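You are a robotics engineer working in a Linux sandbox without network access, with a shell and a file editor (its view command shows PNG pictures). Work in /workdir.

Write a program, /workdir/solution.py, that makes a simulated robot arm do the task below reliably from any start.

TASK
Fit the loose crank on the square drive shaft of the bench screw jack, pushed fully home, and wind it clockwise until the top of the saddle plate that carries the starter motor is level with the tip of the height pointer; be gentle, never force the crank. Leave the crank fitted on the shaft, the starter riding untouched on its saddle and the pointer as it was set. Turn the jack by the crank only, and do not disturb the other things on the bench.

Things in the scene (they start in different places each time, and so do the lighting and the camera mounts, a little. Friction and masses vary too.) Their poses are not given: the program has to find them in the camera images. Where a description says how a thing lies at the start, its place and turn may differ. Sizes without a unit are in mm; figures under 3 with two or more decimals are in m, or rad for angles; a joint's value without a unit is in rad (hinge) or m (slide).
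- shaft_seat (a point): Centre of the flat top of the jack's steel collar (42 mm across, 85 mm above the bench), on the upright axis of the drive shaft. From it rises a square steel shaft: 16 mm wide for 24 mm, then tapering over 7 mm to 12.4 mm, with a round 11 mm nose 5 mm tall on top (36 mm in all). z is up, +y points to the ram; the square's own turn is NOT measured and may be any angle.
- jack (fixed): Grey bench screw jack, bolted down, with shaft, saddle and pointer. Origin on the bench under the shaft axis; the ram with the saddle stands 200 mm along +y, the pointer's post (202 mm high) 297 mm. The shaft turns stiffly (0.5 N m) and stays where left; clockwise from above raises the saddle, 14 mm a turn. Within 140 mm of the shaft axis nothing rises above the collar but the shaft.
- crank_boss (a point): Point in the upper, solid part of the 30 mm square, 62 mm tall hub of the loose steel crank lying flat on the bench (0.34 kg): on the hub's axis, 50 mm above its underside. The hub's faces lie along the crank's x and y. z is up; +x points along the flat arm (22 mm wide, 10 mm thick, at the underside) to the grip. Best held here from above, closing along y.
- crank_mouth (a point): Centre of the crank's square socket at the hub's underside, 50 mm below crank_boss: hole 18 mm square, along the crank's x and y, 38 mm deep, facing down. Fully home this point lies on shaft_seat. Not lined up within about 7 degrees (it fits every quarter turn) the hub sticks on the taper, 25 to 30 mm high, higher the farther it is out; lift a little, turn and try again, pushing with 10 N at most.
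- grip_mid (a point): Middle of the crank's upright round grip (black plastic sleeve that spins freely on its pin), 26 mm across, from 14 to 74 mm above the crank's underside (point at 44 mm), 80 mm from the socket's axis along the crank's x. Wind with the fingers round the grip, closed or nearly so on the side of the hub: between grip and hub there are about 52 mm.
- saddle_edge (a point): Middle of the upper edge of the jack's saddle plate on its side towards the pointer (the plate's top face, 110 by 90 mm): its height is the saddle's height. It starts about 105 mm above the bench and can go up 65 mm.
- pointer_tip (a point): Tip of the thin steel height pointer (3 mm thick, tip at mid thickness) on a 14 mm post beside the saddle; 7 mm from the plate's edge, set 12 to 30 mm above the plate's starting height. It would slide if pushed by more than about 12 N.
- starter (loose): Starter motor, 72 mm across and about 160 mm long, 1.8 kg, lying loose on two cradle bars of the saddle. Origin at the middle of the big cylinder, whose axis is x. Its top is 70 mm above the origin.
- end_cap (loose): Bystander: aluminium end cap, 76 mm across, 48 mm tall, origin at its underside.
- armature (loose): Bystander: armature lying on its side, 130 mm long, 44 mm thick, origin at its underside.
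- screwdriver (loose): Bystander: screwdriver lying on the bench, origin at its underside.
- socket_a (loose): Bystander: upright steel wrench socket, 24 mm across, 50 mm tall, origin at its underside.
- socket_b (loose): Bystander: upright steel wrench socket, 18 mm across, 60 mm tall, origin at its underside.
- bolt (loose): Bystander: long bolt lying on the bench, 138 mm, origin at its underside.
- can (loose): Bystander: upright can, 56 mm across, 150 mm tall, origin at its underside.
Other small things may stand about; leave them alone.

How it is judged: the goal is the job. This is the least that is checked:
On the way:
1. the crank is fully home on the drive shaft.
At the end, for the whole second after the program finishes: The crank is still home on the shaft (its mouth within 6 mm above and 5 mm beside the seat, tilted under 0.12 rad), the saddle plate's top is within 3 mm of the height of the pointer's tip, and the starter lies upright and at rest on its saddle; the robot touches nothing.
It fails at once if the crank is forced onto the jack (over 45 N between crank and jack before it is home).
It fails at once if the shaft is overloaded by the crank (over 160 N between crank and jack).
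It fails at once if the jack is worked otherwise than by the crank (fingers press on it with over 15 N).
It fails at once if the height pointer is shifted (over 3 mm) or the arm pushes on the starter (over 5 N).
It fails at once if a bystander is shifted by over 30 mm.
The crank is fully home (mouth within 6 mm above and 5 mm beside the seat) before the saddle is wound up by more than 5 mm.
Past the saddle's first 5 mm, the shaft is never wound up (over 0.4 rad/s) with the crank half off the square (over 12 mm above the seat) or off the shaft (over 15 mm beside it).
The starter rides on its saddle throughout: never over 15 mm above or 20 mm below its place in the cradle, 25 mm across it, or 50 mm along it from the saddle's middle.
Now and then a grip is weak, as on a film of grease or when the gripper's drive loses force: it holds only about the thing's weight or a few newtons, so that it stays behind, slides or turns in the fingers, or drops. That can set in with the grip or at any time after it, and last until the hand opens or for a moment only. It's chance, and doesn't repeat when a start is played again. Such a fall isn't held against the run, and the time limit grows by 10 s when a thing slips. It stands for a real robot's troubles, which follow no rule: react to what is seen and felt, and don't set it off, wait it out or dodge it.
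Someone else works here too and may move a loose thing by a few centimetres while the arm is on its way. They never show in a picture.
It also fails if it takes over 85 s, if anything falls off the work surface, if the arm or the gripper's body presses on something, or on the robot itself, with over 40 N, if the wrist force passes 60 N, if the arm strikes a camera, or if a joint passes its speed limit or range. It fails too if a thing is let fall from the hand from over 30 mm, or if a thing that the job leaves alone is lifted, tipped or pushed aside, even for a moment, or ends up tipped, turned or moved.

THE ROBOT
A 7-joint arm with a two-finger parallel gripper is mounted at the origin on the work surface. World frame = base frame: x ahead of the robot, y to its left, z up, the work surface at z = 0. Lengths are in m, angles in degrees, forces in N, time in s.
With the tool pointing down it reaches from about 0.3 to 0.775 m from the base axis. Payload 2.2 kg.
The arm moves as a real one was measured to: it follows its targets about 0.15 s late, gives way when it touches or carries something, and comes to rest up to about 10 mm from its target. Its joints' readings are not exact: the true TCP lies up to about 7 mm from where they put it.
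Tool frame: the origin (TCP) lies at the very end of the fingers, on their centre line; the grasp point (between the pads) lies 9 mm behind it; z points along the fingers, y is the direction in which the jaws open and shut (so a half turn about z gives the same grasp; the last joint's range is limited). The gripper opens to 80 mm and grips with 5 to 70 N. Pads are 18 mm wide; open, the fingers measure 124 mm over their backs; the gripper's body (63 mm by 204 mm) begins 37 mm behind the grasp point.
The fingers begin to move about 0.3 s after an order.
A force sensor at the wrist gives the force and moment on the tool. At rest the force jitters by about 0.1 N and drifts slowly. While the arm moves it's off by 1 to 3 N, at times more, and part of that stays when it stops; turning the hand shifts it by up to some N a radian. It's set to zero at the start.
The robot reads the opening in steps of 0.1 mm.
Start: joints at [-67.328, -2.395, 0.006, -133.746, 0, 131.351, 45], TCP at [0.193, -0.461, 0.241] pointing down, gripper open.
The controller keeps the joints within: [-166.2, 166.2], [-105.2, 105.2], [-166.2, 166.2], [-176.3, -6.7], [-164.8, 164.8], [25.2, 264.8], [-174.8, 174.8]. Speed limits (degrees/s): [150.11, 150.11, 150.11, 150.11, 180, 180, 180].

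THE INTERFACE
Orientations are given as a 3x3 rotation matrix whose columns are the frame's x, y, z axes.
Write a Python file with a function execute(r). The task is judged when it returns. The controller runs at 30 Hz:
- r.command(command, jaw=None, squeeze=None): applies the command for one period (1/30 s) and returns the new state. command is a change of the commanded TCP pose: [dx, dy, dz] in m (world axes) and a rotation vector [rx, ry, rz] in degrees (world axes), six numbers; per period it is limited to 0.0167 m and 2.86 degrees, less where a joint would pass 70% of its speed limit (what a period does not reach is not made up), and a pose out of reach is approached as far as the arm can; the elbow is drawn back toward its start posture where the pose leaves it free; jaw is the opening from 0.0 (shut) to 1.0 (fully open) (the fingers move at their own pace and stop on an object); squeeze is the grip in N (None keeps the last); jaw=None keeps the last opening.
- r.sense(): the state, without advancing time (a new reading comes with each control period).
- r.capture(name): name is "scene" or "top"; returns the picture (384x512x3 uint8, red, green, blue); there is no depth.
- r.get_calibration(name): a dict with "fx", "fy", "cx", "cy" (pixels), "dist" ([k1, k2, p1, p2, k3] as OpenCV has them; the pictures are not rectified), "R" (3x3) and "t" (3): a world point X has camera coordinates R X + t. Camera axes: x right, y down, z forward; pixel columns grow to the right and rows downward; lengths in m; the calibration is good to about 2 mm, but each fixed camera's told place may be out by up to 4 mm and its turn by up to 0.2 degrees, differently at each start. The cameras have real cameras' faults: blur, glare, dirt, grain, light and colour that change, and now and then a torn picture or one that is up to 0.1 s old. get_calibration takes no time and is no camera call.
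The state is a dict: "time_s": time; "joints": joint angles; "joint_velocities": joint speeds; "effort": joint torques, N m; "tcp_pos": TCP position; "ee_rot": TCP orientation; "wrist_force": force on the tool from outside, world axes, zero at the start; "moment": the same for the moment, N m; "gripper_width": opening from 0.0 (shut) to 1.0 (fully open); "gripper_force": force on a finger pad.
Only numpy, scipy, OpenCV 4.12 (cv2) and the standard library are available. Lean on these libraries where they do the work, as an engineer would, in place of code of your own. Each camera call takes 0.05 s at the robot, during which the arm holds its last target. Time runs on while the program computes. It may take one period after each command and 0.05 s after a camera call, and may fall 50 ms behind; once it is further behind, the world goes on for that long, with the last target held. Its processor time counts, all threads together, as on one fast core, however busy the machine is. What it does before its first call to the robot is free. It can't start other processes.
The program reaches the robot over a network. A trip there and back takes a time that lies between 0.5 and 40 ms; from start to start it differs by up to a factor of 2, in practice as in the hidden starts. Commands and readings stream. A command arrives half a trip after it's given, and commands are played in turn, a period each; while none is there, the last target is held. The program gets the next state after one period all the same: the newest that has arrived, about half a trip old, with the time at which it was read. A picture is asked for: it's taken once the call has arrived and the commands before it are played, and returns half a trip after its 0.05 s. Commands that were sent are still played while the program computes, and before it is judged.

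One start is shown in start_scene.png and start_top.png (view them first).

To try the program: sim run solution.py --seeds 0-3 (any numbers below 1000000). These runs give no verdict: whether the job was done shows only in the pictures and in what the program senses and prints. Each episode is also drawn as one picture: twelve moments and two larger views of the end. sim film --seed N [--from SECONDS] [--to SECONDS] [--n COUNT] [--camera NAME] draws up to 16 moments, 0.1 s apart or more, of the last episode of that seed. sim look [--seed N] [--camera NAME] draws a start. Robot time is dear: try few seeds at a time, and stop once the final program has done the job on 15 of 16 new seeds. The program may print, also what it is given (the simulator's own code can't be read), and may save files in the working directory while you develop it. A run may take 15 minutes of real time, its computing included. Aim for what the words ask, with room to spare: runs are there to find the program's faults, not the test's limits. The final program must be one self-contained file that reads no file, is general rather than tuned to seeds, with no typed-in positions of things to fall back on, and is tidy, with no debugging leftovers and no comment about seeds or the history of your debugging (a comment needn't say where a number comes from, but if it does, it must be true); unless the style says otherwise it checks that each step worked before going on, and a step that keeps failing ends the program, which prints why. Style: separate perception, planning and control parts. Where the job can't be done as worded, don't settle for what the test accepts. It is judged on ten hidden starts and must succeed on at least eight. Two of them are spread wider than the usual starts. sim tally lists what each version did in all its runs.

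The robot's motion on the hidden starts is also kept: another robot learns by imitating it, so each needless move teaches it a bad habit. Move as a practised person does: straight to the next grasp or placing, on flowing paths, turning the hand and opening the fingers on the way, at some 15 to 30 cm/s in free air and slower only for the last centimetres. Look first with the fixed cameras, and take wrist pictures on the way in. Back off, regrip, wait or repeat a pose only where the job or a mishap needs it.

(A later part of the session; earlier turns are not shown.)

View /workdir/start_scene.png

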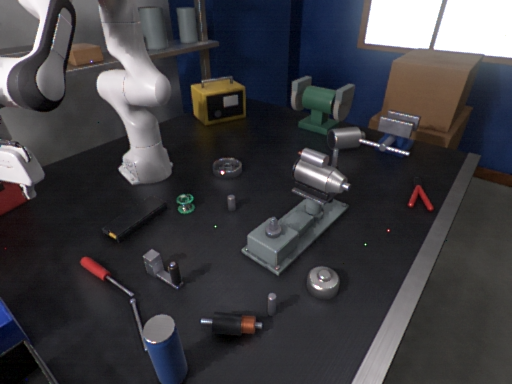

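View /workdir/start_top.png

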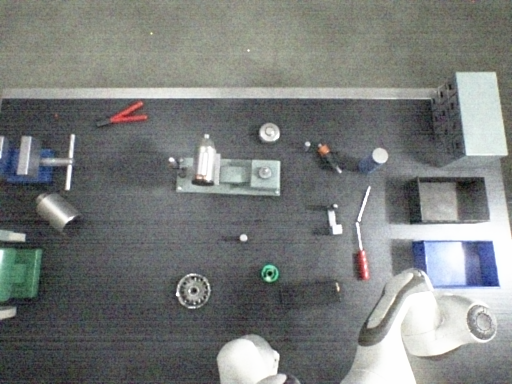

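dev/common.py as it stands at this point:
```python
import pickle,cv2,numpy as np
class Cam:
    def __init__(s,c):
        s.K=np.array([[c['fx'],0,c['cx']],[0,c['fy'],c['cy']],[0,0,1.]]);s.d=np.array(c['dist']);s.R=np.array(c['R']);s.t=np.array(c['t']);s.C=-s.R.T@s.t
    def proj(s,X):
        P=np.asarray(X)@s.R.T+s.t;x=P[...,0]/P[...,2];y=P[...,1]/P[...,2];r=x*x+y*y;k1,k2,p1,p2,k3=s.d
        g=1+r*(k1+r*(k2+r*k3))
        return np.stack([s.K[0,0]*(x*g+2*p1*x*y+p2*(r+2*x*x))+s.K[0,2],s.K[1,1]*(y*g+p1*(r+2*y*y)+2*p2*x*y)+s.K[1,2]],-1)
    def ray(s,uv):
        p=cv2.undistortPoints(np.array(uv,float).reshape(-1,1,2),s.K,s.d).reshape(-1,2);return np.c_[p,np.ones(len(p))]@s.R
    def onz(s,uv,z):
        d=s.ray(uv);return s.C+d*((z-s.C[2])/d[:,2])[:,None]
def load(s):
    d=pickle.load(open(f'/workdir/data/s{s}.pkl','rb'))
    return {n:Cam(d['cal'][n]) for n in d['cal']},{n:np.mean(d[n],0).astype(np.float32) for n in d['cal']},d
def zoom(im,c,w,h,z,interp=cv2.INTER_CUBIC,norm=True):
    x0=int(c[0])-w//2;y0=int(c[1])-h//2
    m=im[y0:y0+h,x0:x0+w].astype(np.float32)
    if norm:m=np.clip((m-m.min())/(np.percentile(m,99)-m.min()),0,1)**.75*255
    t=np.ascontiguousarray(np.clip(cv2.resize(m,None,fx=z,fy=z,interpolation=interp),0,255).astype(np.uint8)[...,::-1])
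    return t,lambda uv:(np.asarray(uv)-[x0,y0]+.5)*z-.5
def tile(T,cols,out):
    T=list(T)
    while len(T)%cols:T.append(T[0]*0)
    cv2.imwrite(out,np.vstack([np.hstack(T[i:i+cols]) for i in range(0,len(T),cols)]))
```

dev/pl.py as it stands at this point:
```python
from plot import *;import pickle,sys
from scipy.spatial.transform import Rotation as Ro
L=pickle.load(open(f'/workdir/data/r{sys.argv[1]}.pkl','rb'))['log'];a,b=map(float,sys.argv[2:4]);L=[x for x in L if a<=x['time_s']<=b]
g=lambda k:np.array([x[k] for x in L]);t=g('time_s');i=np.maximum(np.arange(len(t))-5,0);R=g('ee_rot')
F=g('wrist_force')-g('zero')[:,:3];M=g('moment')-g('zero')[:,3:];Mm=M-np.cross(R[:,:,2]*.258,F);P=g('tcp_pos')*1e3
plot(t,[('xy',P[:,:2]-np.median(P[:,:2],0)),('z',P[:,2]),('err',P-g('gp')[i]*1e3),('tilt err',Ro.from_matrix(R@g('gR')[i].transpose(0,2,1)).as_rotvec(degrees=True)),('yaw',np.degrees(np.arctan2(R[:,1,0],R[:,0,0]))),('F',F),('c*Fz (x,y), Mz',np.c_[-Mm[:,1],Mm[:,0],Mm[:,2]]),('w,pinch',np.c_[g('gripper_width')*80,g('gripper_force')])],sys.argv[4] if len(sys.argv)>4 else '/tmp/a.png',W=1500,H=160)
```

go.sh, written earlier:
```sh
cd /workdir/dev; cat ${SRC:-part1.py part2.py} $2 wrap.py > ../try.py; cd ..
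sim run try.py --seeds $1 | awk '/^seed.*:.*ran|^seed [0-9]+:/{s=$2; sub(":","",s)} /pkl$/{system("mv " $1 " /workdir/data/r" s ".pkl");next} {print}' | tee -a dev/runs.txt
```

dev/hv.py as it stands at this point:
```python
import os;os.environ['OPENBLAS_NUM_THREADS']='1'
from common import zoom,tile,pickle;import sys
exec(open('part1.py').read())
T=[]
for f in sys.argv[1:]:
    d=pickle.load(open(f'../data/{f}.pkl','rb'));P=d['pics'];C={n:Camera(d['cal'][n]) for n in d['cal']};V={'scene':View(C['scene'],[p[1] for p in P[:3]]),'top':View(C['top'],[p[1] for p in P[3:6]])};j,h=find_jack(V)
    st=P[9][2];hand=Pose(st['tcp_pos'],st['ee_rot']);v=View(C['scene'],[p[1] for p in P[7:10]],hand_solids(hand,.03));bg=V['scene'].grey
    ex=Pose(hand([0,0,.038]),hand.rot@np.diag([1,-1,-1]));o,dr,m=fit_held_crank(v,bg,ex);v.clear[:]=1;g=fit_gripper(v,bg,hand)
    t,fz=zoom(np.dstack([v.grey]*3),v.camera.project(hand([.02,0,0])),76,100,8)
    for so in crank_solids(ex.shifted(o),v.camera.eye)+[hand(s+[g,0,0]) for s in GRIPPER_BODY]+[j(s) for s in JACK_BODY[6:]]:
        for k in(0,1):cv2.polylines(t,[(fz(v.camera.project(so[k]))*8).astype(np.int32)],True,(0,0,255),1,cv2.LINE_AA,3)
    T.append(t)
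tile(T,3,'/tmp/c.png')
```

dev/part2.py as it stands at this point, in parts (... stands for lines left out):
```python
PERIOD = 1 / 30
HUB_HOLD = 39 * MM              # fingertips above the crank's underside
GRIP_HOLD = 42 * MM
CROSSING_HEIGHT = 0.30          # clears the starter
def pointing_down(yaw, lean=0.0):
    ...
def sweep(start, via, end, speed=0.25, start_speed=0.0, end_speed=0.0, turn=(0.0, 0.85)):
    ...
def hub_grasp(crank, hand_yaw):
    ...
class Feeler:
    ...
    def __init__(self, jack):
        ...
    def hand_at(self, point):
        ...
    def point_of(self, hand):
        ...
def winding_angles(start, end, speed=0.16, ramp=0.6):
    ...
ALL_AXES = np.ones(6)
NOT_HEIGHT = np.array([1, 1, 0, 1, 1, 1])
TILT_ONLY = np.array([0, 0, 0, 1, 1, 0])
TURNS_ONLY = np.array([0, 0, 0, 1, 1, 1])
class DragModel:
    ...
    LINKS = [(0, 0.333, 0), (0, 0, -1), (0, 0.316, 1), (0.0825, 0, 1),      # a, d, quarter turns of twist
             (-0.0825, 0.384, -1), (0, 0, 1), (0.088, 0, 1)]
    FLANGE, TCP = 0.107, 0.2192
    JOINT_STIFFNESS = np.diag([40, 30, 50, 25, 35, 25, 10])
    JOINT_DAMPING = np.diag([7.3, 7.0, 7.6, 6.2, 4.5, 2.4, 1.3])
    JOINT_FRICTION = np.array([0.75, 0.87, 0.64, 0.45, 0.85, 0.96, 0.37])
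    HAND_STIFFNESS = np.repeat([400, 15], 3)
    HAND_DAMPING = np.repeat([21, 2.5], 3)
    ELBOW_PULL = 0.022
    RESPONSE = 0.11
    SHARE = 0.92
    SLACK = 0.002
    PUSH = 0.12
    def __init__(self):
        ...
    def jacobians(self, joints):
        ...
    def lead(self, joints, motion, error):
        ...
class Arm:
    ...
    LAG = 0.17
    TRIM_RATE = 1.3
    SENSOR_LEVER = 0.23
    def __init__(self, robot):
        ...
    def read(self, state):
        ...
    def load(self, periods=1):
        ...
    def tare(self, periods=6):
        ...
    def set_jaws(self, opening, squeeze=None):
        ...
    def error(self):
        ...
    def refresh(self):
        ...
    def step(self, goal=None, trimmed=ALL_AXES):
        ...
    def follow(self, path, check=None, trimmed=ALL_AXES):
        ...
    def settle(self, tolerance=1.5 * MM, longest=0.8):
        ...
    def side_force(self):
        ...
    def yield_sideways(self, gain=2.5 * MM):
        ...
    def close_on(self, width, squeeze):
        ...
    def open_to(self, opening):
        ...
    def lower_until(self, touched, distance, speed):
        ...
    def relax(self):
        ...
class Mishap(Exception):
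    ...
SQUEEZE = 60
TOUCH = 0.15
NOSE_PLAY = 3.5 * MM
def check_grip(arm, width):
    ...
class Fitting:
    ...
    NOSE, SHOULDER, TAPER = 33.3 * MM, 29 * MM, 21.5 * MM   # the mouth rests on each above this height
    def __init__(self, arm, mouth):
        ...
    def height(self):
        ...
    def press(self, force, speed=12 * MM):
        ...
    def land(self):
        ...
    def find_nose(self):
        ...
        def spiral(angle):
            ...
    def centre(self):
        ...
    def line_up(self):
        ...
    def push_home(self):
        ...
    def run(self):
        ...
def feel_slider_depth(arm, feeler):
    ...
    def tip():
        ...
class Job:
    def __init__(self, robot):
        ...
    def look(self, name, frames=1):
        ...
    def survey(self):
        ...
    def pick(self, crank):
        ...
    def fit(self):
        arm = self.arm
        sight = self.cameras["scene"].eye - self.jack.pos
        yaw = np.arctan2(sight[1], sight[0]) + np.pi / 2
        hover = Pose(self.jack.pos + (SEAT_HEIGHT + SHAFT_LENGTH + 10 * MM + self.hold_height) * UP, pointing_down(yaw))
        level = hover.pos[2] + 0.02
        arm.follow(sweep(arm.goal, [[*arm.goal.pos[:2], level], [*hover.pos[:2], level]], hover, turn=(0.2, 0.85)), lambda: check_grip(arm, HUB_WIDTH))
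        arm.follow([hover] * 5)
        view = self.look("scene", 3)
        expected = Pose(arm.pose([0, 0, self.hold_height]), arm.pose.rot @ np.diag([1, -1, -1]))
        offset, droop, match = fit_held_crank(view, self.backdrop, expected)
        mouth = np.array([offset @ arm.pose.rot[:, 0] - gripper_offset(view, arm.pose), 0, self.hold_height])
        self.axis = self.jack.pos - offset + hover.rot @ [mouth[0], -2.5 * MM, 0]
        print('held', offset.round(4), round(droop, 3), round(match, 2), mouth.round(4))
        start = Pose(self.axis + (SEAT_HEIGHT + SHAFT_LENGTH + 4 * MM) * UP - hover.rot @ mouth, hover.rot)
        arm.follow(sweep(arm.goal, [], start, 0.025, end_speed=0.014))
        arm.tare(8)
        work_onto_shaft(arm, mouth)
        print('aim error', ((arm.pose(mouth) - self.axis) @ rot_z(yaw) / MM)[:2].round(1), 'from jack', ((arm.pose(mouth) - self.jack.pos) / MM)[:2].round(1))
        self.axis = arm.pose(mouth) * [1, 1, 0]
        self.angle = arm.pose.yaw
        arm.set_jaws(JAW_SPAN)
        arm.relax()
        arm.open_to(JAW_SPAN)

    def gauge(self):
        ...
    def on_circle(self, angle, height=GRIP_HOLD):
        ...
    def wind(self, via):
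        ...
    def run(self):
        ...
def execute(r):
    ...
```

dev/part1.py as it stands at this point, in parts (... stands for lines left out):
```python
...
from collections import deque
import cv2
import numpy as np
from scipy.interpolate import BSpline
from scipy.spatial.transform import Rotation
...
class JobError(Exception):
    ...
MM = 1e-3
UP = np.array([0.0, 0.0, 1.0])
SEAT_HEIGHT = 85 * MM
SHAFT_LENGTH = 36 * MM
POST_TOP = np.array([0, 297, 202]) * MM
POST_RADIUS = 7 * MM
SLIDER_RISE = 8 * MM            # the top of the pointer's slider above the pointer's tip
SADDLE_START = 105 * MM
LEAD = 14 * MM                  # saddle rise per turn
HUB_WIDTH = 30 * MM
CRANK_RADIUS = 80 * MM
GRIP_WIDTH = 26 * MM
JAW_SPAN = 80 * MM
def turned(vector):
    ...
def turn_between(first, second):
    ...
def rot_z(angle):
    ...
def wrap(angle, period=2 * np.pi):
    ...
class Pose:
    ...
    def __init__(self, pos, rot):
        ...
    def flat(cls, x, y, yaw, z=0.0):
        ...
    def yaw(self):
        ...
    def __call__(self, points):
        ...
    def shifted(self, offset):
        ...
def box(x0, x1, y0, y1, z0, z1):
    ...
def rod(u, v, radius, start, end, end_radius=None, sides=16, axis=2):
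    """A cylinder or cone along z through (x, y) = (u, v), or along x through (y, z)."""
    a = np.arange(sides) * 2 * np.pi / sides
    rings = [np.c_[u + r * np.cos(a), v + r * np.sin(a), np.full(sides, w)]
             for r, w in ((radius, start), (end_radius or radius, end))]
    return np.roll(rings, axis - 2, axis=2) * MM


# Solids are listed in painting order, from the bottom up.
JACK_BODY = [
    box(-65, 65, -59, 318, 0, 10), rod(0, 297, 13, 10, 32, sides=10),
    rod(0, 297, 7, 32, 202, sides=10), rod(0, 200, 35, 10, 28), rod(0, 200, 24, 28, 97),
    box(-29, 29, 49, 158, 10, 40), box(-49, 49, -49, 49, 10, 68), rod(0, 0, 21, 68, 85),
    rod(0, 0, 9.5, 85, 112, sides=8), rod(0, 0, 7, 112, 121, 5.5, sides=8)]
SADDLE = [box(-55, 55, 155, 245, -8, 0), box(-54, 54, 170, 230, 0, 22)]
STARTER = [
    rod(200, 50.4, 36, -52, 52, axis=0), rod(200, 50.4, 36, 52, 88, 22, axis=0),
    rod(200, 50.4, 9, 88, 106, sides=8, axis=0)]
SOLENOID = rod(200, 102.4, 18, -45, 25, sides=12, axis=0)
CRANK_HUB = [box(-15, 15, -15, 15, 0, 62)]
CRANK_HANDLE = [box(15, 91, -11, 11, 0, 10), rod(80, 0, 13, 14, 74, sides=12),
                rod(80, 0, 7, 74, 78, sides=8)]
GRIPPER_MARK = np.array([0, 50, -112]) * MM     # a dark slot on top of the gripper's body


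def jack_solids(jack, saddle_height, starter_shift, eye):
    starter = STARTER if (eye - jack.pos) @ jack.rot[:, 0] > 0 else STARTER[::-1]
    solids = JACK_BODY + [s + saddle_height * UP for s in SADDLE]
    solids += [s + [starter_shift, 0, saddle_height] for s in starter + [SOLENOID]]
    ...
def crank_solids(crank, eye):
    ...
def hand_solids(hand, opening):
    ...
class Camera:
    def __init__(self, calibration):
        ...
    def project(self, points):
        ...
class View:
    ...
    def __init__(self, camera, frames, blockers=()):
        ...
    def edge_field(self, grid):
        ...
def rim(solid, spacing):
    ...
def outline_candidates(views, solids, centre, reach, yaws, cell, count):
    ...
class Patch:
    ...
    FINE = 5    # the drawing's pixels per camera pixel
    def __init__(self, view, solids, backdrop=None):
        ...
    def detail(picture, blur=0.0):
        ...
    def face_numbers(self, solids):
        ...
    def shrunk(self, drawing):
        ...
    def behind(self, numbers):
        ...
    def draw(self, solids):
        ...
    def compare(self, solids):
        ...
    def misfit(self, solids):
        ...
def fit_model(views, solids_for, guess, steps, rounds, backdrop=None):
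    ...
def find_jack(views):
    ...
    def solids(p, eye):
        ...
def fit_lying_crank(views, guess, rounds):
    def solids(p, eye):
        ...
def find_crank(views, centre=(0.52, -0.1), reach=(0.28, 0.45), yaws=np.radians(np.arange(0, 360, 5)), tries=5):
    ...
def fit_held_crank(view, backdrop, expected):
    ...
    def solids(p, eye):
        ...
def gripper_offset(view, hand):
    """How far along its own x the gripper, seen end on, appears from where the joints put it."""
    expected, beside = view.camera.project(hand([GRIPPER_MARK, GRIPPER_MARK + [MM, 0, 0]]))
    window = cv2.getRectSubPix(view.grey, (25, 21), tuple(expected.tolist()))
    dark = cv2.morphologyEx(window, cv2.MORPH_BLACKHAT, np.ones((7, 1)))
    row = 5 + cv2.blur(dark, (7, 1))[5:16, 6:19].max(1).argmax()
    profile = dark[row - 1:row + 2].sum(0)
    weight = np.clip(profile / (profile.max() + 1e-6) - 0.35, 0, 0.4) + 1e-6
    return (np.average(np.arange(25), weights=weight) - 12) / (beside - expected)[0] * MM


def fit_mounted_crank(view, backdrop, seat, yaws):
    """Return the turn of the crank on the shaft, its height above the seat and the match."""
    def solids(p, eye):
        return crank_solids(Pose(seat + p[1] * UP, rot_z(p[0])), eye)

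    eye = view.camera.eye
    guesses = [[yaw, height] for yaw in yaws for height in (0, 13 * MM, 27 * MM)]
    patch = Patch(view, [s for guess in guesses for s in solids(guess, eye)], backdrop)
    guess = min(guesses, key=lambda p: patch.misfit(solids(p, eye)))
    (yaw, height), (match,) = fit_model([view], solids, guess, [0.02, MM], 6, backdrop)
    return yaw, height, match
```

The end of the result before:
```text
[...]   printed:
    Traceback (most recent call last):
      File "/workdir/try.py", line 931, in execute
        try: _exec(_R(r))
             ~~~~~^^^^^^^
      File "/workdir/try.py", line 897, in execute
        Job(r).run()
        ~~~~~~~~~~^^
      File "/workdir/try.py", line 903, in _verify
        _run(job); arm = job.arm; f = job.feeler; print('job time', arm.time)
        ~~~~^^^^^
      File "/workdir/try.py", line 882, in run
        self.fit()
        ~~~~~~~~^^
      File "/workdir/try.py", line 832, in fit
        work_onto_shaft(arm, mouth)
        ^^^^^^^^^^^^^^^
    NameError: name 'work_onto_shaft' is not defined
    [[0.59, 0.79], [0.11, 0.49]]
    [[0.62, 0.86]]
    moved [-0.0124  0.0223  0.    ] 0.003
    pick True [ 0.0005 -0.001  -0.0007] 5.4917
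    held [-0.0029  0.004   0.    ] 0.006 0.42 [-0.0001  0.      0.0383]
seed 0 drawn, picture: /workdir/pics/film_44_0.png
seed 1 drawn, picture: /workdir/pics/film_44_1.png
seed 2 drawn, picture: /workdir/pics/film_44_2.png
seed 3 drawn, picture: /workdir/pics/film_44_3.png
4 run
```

```bash
cd /workdir/dev; sed -i 's/work_onto_shaft(arm, mouth)/Fitting(arm, mouth).run()/' part2.py; cat > lint.py <<'E'
import ast,sys,builtins
t=ast.parse(open(sys.argv[1]).read());N=list(ast.walk(t))
D=set(dir(builtins))|{n.id for n in N if isinstance(n,ast.Name) and not isinstance(n.ctx,ast.Load)}|{n.arg for n in N if isinstance(n,ast.arg)}|{n.name for n in N if isinstance(n,(ast.FunctionDef,ast.ClassDef,ast.ExceptHandler))}|{n.asname or n.name for n in N if isinstance(n,ast.alias)}
A=D|{n.attr for n in N if isinstance(n,ast.Attribute) and isinstance(n.ctx,ast.Store)}
bad={n.id for n in N if isinstance(n,ast.Name)}-D|{n.attr for n in N if isinstance(n,ast.Attribute) and ast.unparse(n.value) in('self','arm','self.arm','feeler','self.eyes','eyes')}-A
if len(sys.argv)>2:print('unused',A-set(dir(builtins))-{n.id for n in N if isinstance(n,ast.Name) and isinstance(n.ctx,ast.Load)}-{n.attr for n in N if isinstance(n,ast.Attribute) and isinstance(n.ctx,ast.Load)})
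if bad:sys.exit(f'undefined {bad}')
E
sed -i 's/; cd \.\.$/; python3 lint.py ..\/try.py || exit; cd ../' go.sh; cat > sl.py <<'E'
from common import tile,pickle;import sys
exec(open('part1.py').read())
T=[]
for f in sys.argv[1:]:
    d=pickle.load(open(f'../data/{f}.pkl','rb'));P=d['pics'];C={n:Camera(d['cal'][n]) for n in d['cal']};V={'scene':View(C['scene'],[p[1] for p in P[:3]]),'top':View(C['top'],[p[1] for p in P[3:6]])};j,h=find_jack(V)
    k=[i for i,p in enumerate(P) if p[2]['gripper_force']>20][:3];st=P[k[-1]][2];hand=Pose(st['tcp_pos'],st['ee_rot']);v=View(C['scene'],[P[i][1] for i in k])
    e,b=v.camera.project(hand([GRIPPER_MARK,GRIPPER_MARK+[MM,0,0]]));g=gripper_offset(v,hand);w=cv2.getRectSubPix(v.grey,(31,25),tuple(e.tolist()));t=cv2.cvtColor(np.clip(cv2.resize(w,None,fx=12,fy=12,interpolation=0),0,255).astype(np.uint8),8);x=int((15.5+g/MM*(b-e)[0])*12);cv2.line(t,(x,0),(x,300),(0,0,255));cv2.circle(t,(186,150),3,(0,255,0));T.append(t);print(g)
tile(T,4,'/tmp/c.png')
E
python3 sl.py r0 r1 r2 r3
```

View /tmp/c.png

```text
-0.002673095235951521
0.00299659142235131
0.0009041291656146427
0.0003207416237597769
```

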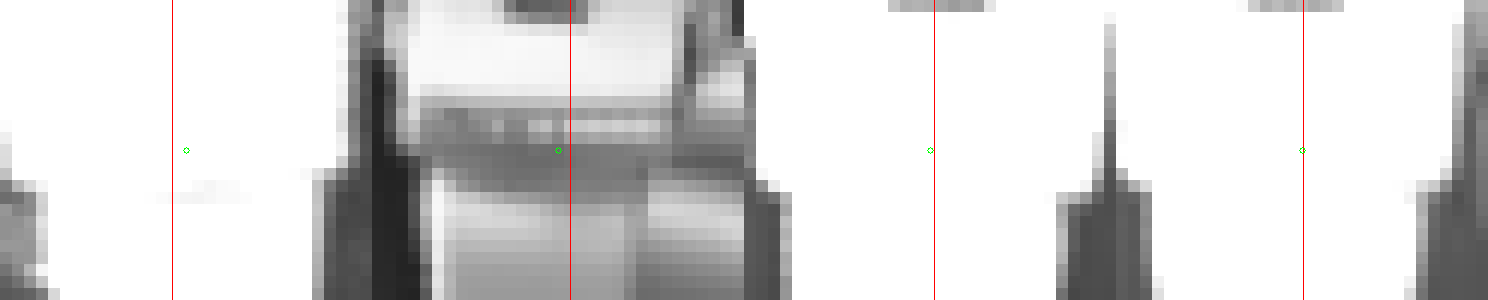

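```bash
cd /workdir/dev; sed -i 's/np.array(\[0, 50, -112\])/np.array([0, 40, -141])/' part1.py; python3 sl.py r0 r1 r2 r3; cat go.sh
```

View /tmp/c.png

```text
-0.0008962017482922792
-0.00387214246537361
0.0006685965351448152
-0.0016498977587417467
cd /workdir/dev; cat ${SRC:-part1.py part2.py} $2 wrap.py > ../try.py; python3 lint.py ../try.py || exit; cd ..
sim run try.py --seeds $1 | awk '/^seed.*:.*ran|^seed [0-9]+:/{s=$2; sub(":","",s)} /pkl$/{system("mv " $1 " /workdir/data/r" s ".pkl");next} {print}' | tee -a dev/runs.txt
```

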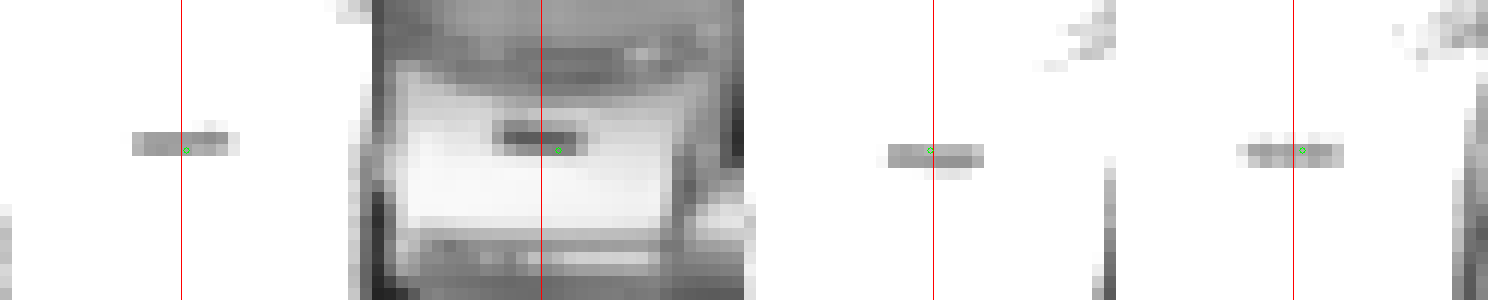

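```bash
cd /workdir/dev; python3 - <<'E'
s=open('part1.py').read()
i=s.index("    row = 5 + cv2.blur");j=s.index("def fit_mounted")
s=s[:i]+'''    column, row = np.add(cv2.minMaxLoc(cv2.blur(dark, (7, 1))[5:16, 6:19])[3], (6, 5))
    columns = np.arange(column - 6, column + 7)
    profile = dark[row - 1:row + 2, columns].sum(0)
    weight = np.clip(profile / (profile.max() + 1e-6) - 0.25, 0, 0.5) + 1e-6
    return (np.average(columns, weights=weight) - 12) / (beside - expected)[0] * MM


'''+s[j:]
open('part1.py','w').write(s)
E
python3 sl.py r0 r1 r2 r3; bash go.sh 0-3 xver.py
```

```text
-0.0007033903653322484
-0.0039046187102127275
0.0007128516288198446
-0.0017988335888824056
seed 0: ran (50.6 s, 1.25 s of it while the program computed)
  peaks (forces smoothed over 0.04 s; joint_speed as a share of its limit): {'wrist_N': 17.18, 'joint_speed': 0.68}
  printed:
    [[0.45, 0.65], [0.17, 0.52]]
    [[0.35, 0.67]]
    moved [ 0.0006 -0.0024  0.    ] 0.014
    pick True [ 0.0002 -0.0008 -0.0007] 5.0833
    held [-0.0039  0.0104  0.    ] 0.002 0.51 [0.0051 0.     0.0383]
    touch 0.0357 9.175
    spiral 0.2
    centre [ True  True] [ 1.1 -0.1  0. ] 36
    centre [ True  True] [0.9 3.  0. ] 73
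    turn 112
    seated 0.0005 19.0083
    aim error [-4.6  6.7] from jack [-2.  -3.4]
    mounted 0.01 0.0024 0.55
    post [0.6 4.3 6.9] 22.9833
    edge 0.0 6.9 23.9833
    slider [  0.2  -0.8 -55. ] 0.0 2.5 [-1.8 -2.7  2. ] 26.55
    pointer 0.1321 saddle 0.1077
    grip True 0.024894409937888197 30.5167
    wound -11.07 short 0.083 37.0833
    mounted 0.091 0.0 0.39
    job time 38.3417
    VERIFY plate 126.2 pointer 132.1 error -5.9 seen start 107.7 true start 101.8
seed 1: ran (45.73 s, 0.97 s of it while the program computed)
  peaks (forces smoothed over 0.04 s; joint_speed as a share of its limit): {'wrist_N': 11.96, 'joint_speed': 0.33}
  printed:
    [[0.58, 0.85], [0.26, 0.42]]
    [[0.48, 0.65]]
    moved [-0.001  -0.0011  0.    ] -0.002
    pick True [ 0.0004 -0.0021 -0.0005] 5.7833
    held [-0.0054  0.0023  0.    ] 0.004 0.58 [0.0006 0.     0.0385]
    touch 0.0297 10.15
    spiral 0.0
    centre [ True  True] [-2.3 -2.9  0. ] 47
    turn 64
    seated -0.0003 16.4833
    aim error [-2.7 -4.3] from jack [ 4.6 -5. ]
    mounted -0.057 -0.0003 0.55
    post [1.4 4.3 6.7] 20.5667
    edge -0.6 7.0 21.6667
    slider [  0.2  -2.2 -67. ] -1.7 0.3 [0.5 0.1 0.5] 25.1333
    pointer 0.12 saddle 0.108
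    grip True 0.024745341614906827 28.8667
    wound -5.47 short 0.047 32.6333
    mounted 0.095 -0.0014 0.41
    job time 33.9333
    VERIFY plate 113.6 pointer 120.0 error -6.4 seen start 108.0 true start 101.6
seed 2: ran (45.22 s, 0.95 s of it while the program computed)
  peaks (forces smoothed over 0.04 s; joint_speed as a share of its limit): {'wrist_N': 13.23, 'joint_speed': 0.36}; upsets: ['crank was moved 19 mm at 3.2 s']
  printed:
    [[0.52, 0.87], [0.19, 0.53]]
    [[0.36, 0.93]]
    moved [ 0.0178 -0.0109  0.    ] 0.01
    pick True [ 0.0002 -0.0001 -0.0019] 5.525
    held [-0.0053  0.0033  0.    ] -0.004 0.49 [-0.0032  0.      0.0371]
    touch 0.0288 9.7
    spiral 0.0
    turn 56
    seated 0.0002 13.4333
    aim error [-0.4  2.5] from jack [-0.5 -1.1]
    mounted -0.012 0.0003 0.49
    post [0.6 3.8 7.8] 17.475
    edge -3.9 8.1 18.9417
    slider [ -0.1  -5.5 -57.5] -3.9 1.3 [ 0.1 -1.3  1.3] 21.875
    pointer 0.1285 saddle 0.1067
    grip True 0.024745341614906827 25.775
    wound -9.84 short 0.079 31.7417
    mounted 0.052 0.0004 0.38
    job time 33.0167
    VERIFY plate 122.0 pointer 128.5 error -6.5 seen start 106.7 true start 100.3
seed 3: ran (42.98 s, 0.97 s of it while the program computed)
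  peaks (forces smoothed over 0.04 s; joint_speed as a share of its limit): {'wrist_N': 13.59, 'joint_speed': 0.34}; upsets: ['crank was moved 25 mm at 2.3 s']
  printed:
    [[0.59, 0.79], [0.11, 0.49]]
    [[0.62, 0.86]]
    moved [-0.0124  0.0222  0.    ] 0.004
    pick True [ 0.0005 -0.0009 -0.0007] 5.1417
    held [-0.0029  0.004   0.    ] 0.008 0.41 [0.0021 0.     0.0383]
    touch 0.0313 8.975
    spiral 0.0
    centre [ True  True] [1.7 1.5 0. ] 36
    turn 29
    seated 0.0007 13.1417
    aim error [1.  2.4] from jack [2.4 1.7]
    mounted -0.045 0.0019 0.5
    post [1.5 4.7 6.7] 17.1833
    edge -3.0 7.1 18.5167
    slider [  0.2  -3.6 -66.7] -3.0 2.8 [-2.2 -3.6  2.2] 22.05
    pointer 0.1202 saddle 0.1072
    grip True 0.024745341614906827 25.75
    wound -5.92 short 0.078 29.75
    mounted 0.071 0.0013 0.24
    job time 31.0083
    VERIFY plate 115.5 pointer 120.2 error -4.7 seen start 107.2 true start 102.5
seed 0 drawn, picture: /workdir/pics/film_48_0.png
seed 1 drawn, picture: /workdir/pics/film_48_1.png
seed 2 drawn, picture: /workdir/pics/film_48_2.png
seed 3 drawn, picture: /workdir/pics/film_48_3.png
4 run
```

```bash
cd /workdir/dev; mkdir -p ../data/k; for s in 0 1 2 3; do cp ../data/r$s.pkl ../data/k/a$s.pkl; done; python3 pl.py 0 8.5 20 /tmp/a.png;  python3 pl.py 0 26 38.5 /tmp/b.png; cat > x3.py <<'E'

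def execute(r):
    job=Job(r);job.survey();arm=job.arm;f=Feeler(job.jack.shifted([.002,-.002,0]));A=Pose([.52,0,.30],pointing_down(1.4));arm.follow(sweep(arm.goal,[],A,turn=(0,1),end_speed=.1))
    above=f.hand_at([.001,.004,.016]);arm.follow(sweep(A,[above.pos+.08*UP],above,start_speed=.1,end_speed=.014));d=feel_slider_depth(arm,f);top=f.point_of(arm.pose)[2]+d
    p=f.point_of(arm.pose);arm.follow(sweep(arm.goal,[f.hand_at(p+[-.005,-.003,.015]).pos],f.hand_at([-.05,0,-.05]),.1));arm.set_jaws(.004);arm.follow([arm.goal]*30)
    jack=job.jack.shifted([.002,-.002,top]+f.frame.rot[:,1]*(f.edge+7*MM));rot=pointing_down(jack.yaw-np.radians(42),np.radians(55))@rot_z(np.pi);corner=np.array([8,-8,-1])*MM
    at=lambda *p:Pose(jack(np.array(p)*MM)-rot@corner,rot);arm.follow(sweep(arm.goal,[],at(-70,268,120),.1))
    for x,y in XY:
        arm.follow(sweep(arm.goal,[at(x-3,y+3,120).pos],at(x,y,113),.05,end_speed=.008));arm.lower_until(lambda:arm.pinch>.4,.02,.008);print('PLATE',((arm.pose(corner)-jack.pos)@jack.rot/MM).round(1),'seen',round(job.saddle/MM,1),'pointer',round(194-d/MM,1))
    arm.follow(sweep(arm.goal,[],at(-80,270,135),.08))
XY=[(-53,244),(-47,245),(-42,246),(-44,250)]
E
bash go.sh 1-2 x3.py
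```

View /tmp/a.png

View /tmp/b.png

```text
seed 1: ran (28.36 s, 0.88 s of it while the program computed)
  peaks (forces smoothed over 0.04 s; joint_speed as a share of its limit): {'wrist_N': 5.87, 'joint_speed': 0.31}
  printed:
    [[0.58, 0.85], [0.26, 0.42]]
    post [0.1 5.1 7. ] 8.125
    edge -1.4 7.0 9.025
    slider [  1.2  -3.5 -67.3] -1.4 0.9 [ 0.4 -0.7  1. ] 12.5583
    PLATE [-52.9 244.3 100.2] seen 108.0 pointer 119.7
    PLATE [-47.6 244.7 101.7] seen 108.0 pointer 119.7
    PLATE [-43.  244.2 101.7] seen 108.0 pointer 119.7
    PLATE [-43.6 249.6  97.6] seen 108.0 pointer 119.7
seed 2: ran (25.68 s, 0.86 s of it while the program computed)
  peaks (forces smoothed over 0.04 s; joint_speed as a share of its limit): {'wrist_N': 7.0, 'joint_speed': 0.34}
  printed:
    [[0.52, 0.87], [0.19, 0.53]]
    post [-1.1  2.2  8.2] 7.65
    edge -4.6 8.2 8.85
    slider [  0.7  -6.9 -57.2] -4.6 0.7 [ 0.  -0.7  0.7] 11.7167
    PLATE [-55.2 241.4 108.3] seen 106.7 pointer 128.6
    PLATE [-48.8 242.7 101.4] seen 106.7 pointer 128.6
    PLATE [-43.4 245.1 101.5] seen 106.7 pointer 128.6
    PLATE [-45.1 250.1 101. ] seen 106.7 pointer 128.6
seed 1 drawn, picture: /workdir/pics/film_50_1.png
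seed 2 drawn, picture: /workdir/pics/film_50_2.png
2 run
```

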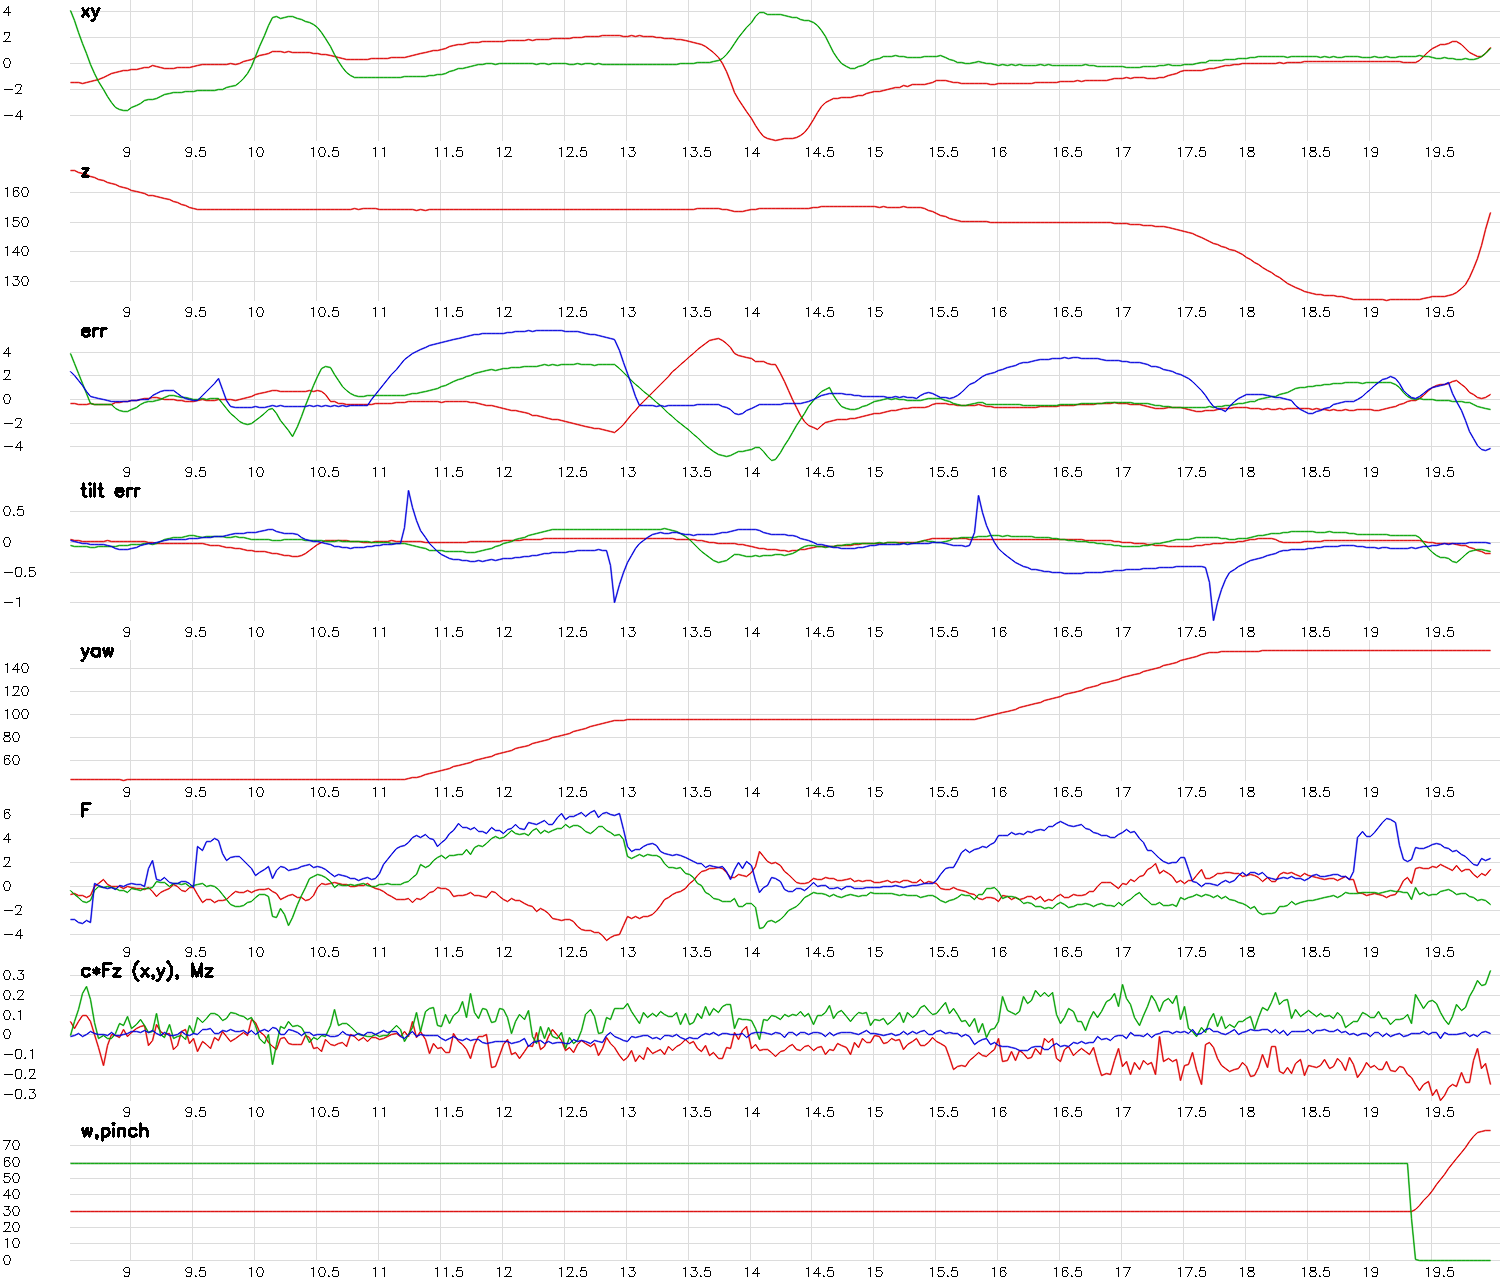

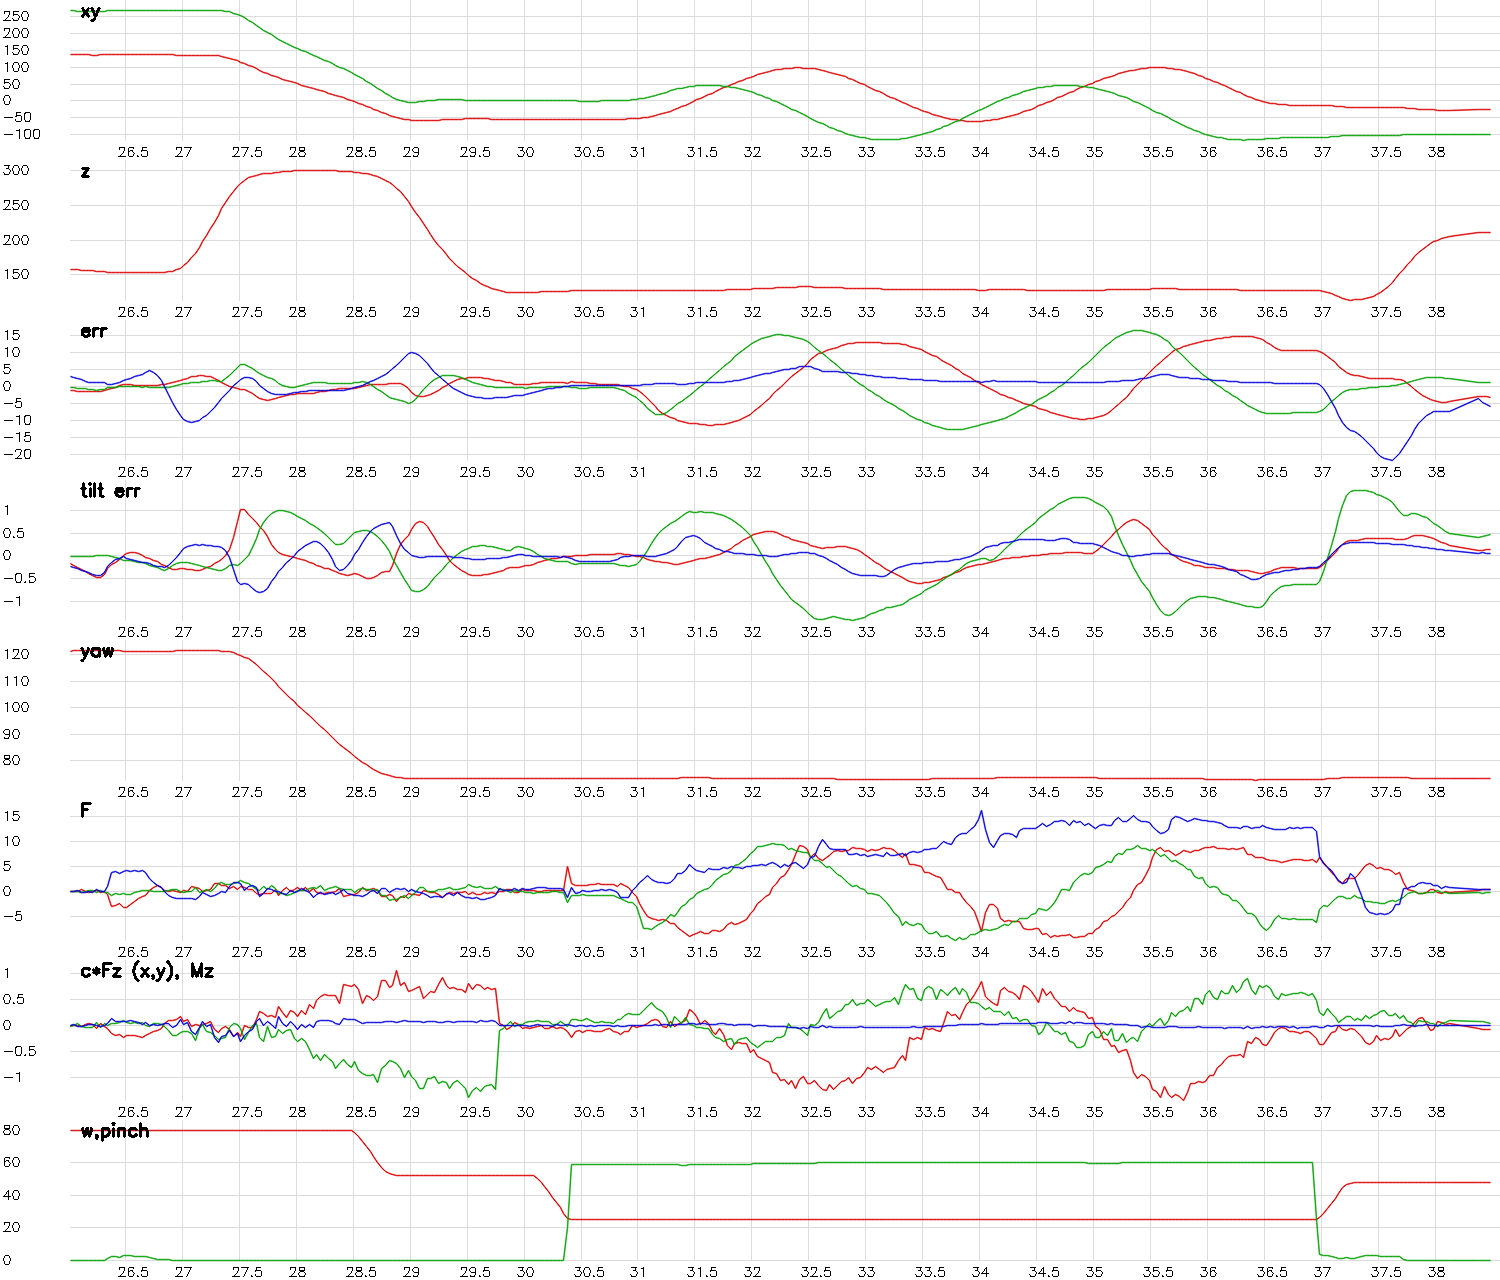

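```bash
cd /workdir/dev; python3 - <<'E'
s=open('x3.py').read()
s=s.replace("XY=[(-53,244),(-47,245),(-42,246),(-44,250)]","XY=[(-47,245),(-43,246)]")
s=s.replace("    p=f.point_of(arm.pose);","""    jack=job.jack.shifted([.002,-.002,top]+f.frame.rot[:,1]*(f.edge+7*MM));rot=pointing_down(jack.yaw-np.radians(33),np.radians(55))@rot_z(np.pi);corner=np.array([8,-46,-1])*MM;at=lambda *p:Pose(jack(np.array(p)*MM)-rot@corner,rot);h=202-d/MM
    for x,y in[(-1,275),(1,273),(-7,284)]:
        arm.follow(sweep(arm.goal,[arm.goal.pos+.016*UP,at(x,y,h+12).pos],at(x,y,h+5),.05,end_speed=.008));arm.lower_until(lambda:arm.pinch>.4,.02,.008);print('BLADE',((arm.pose(corner)-jack.pos)@jack.rot/MM-[0,0,h]).round(1))
    p=f.point_of(arm.pose);""")
open('x3.py','w').write(s)
E
for s in 16 18 11; do bash go.sh $s x3.py; done
```

```text
seed 16: ran (28.63 s, 1.27 s of it while the program computed)
  peaks (forces smoothed over 0.04 s; joint_speed as a share of its limit): {'wrist_N': 7.36, 'joint_speed': 0.34}
  printed:
    [[0.66, 0.83], [0.32, 0.47]]
    post [1.9 4.8 7.8] 8.0333
    edge 0.0 7.8 9.3
    slider [  0.5  -3.  -55.6] -1.3 0.7 [ 0.3 -0.3  0.6] 12.0
    BLADE [ -1.1 274.6  -7.1]
    BLADE [ -0.8 270.7  -6.8]
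    BLADE [  1.5 281.    3.7]
    PLATE [-49.  243.4  99.8] seen 103.2 pointer 130.6
    PLATE [-44.5 245.2 100. ] seen 103.2 pointer 130.6
seed 16 drawn, picture: /workdir/pics/film_51_16.png
1 run
seed 18: ran (28.44 s, 0.84 s of it while the program computed)
  peaks (forces smoothed over 0.04 s; joint_speed as a share of its limit): {'wrist_N': 5.63, 'joint_speed': 0.33}
  printed:
    [[0.44, 0.84], [0.31, 0.54]]
    post [-0.4  4.2  8.3] 7.8417
    edge -3.3 8.4 9.1417
    slider [  0.7  -5.6 -64.4] -3.3 0.9 [-0.2 -1.2  0.9] 12.575
    BLADE [ -1.8 273.5  -6. ]
    BLADE [ -0.3 271.9  -6.4]
    BLADE [ -1.3 281.5   6.7]
    PLATE [-48.8 242.5 102.2] seen 103.5 pointer 121.1
    PLATE [-44.2 244.7 102. ] seen 103.5 pointer 121.1
seed 18 drawn, picture: /workdir/pics/film_52_18.png
1 run
seed 11: ran (26.67 s, 0.81 s of it while the program computed)
  peaks (forces smoothed over 0.04 s; joint_speed as a share of its limit): {'wrist_N': 8.15, 'joint_speed': 0.34}
  printed:
    [[0.62, 0.82], [0.39, 0.47]]
    post [1.6 4.4 7.4] 7.475
    edge 2.0 7.6 8.1417
    slider [  1.3   1.  -58. ] 1.8 0.3 [ 0.4 -0.2  0.5] 10.8417
    BLADE [ -0.6 275.1  -5.2]
    BLADE [ -1.  271.7  -6.6]
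    BLADE [ -0.5 282.4   3.6]
    PLATE [-48.9 242.7 103.6] seen 108.2 pointer 128.4
    PLATE [-44.2 245.  103.5] seen 108.2 pointer 128.4
seed 11 drawn, picture: /workdir/pics/film_53_11.png
1 run
```

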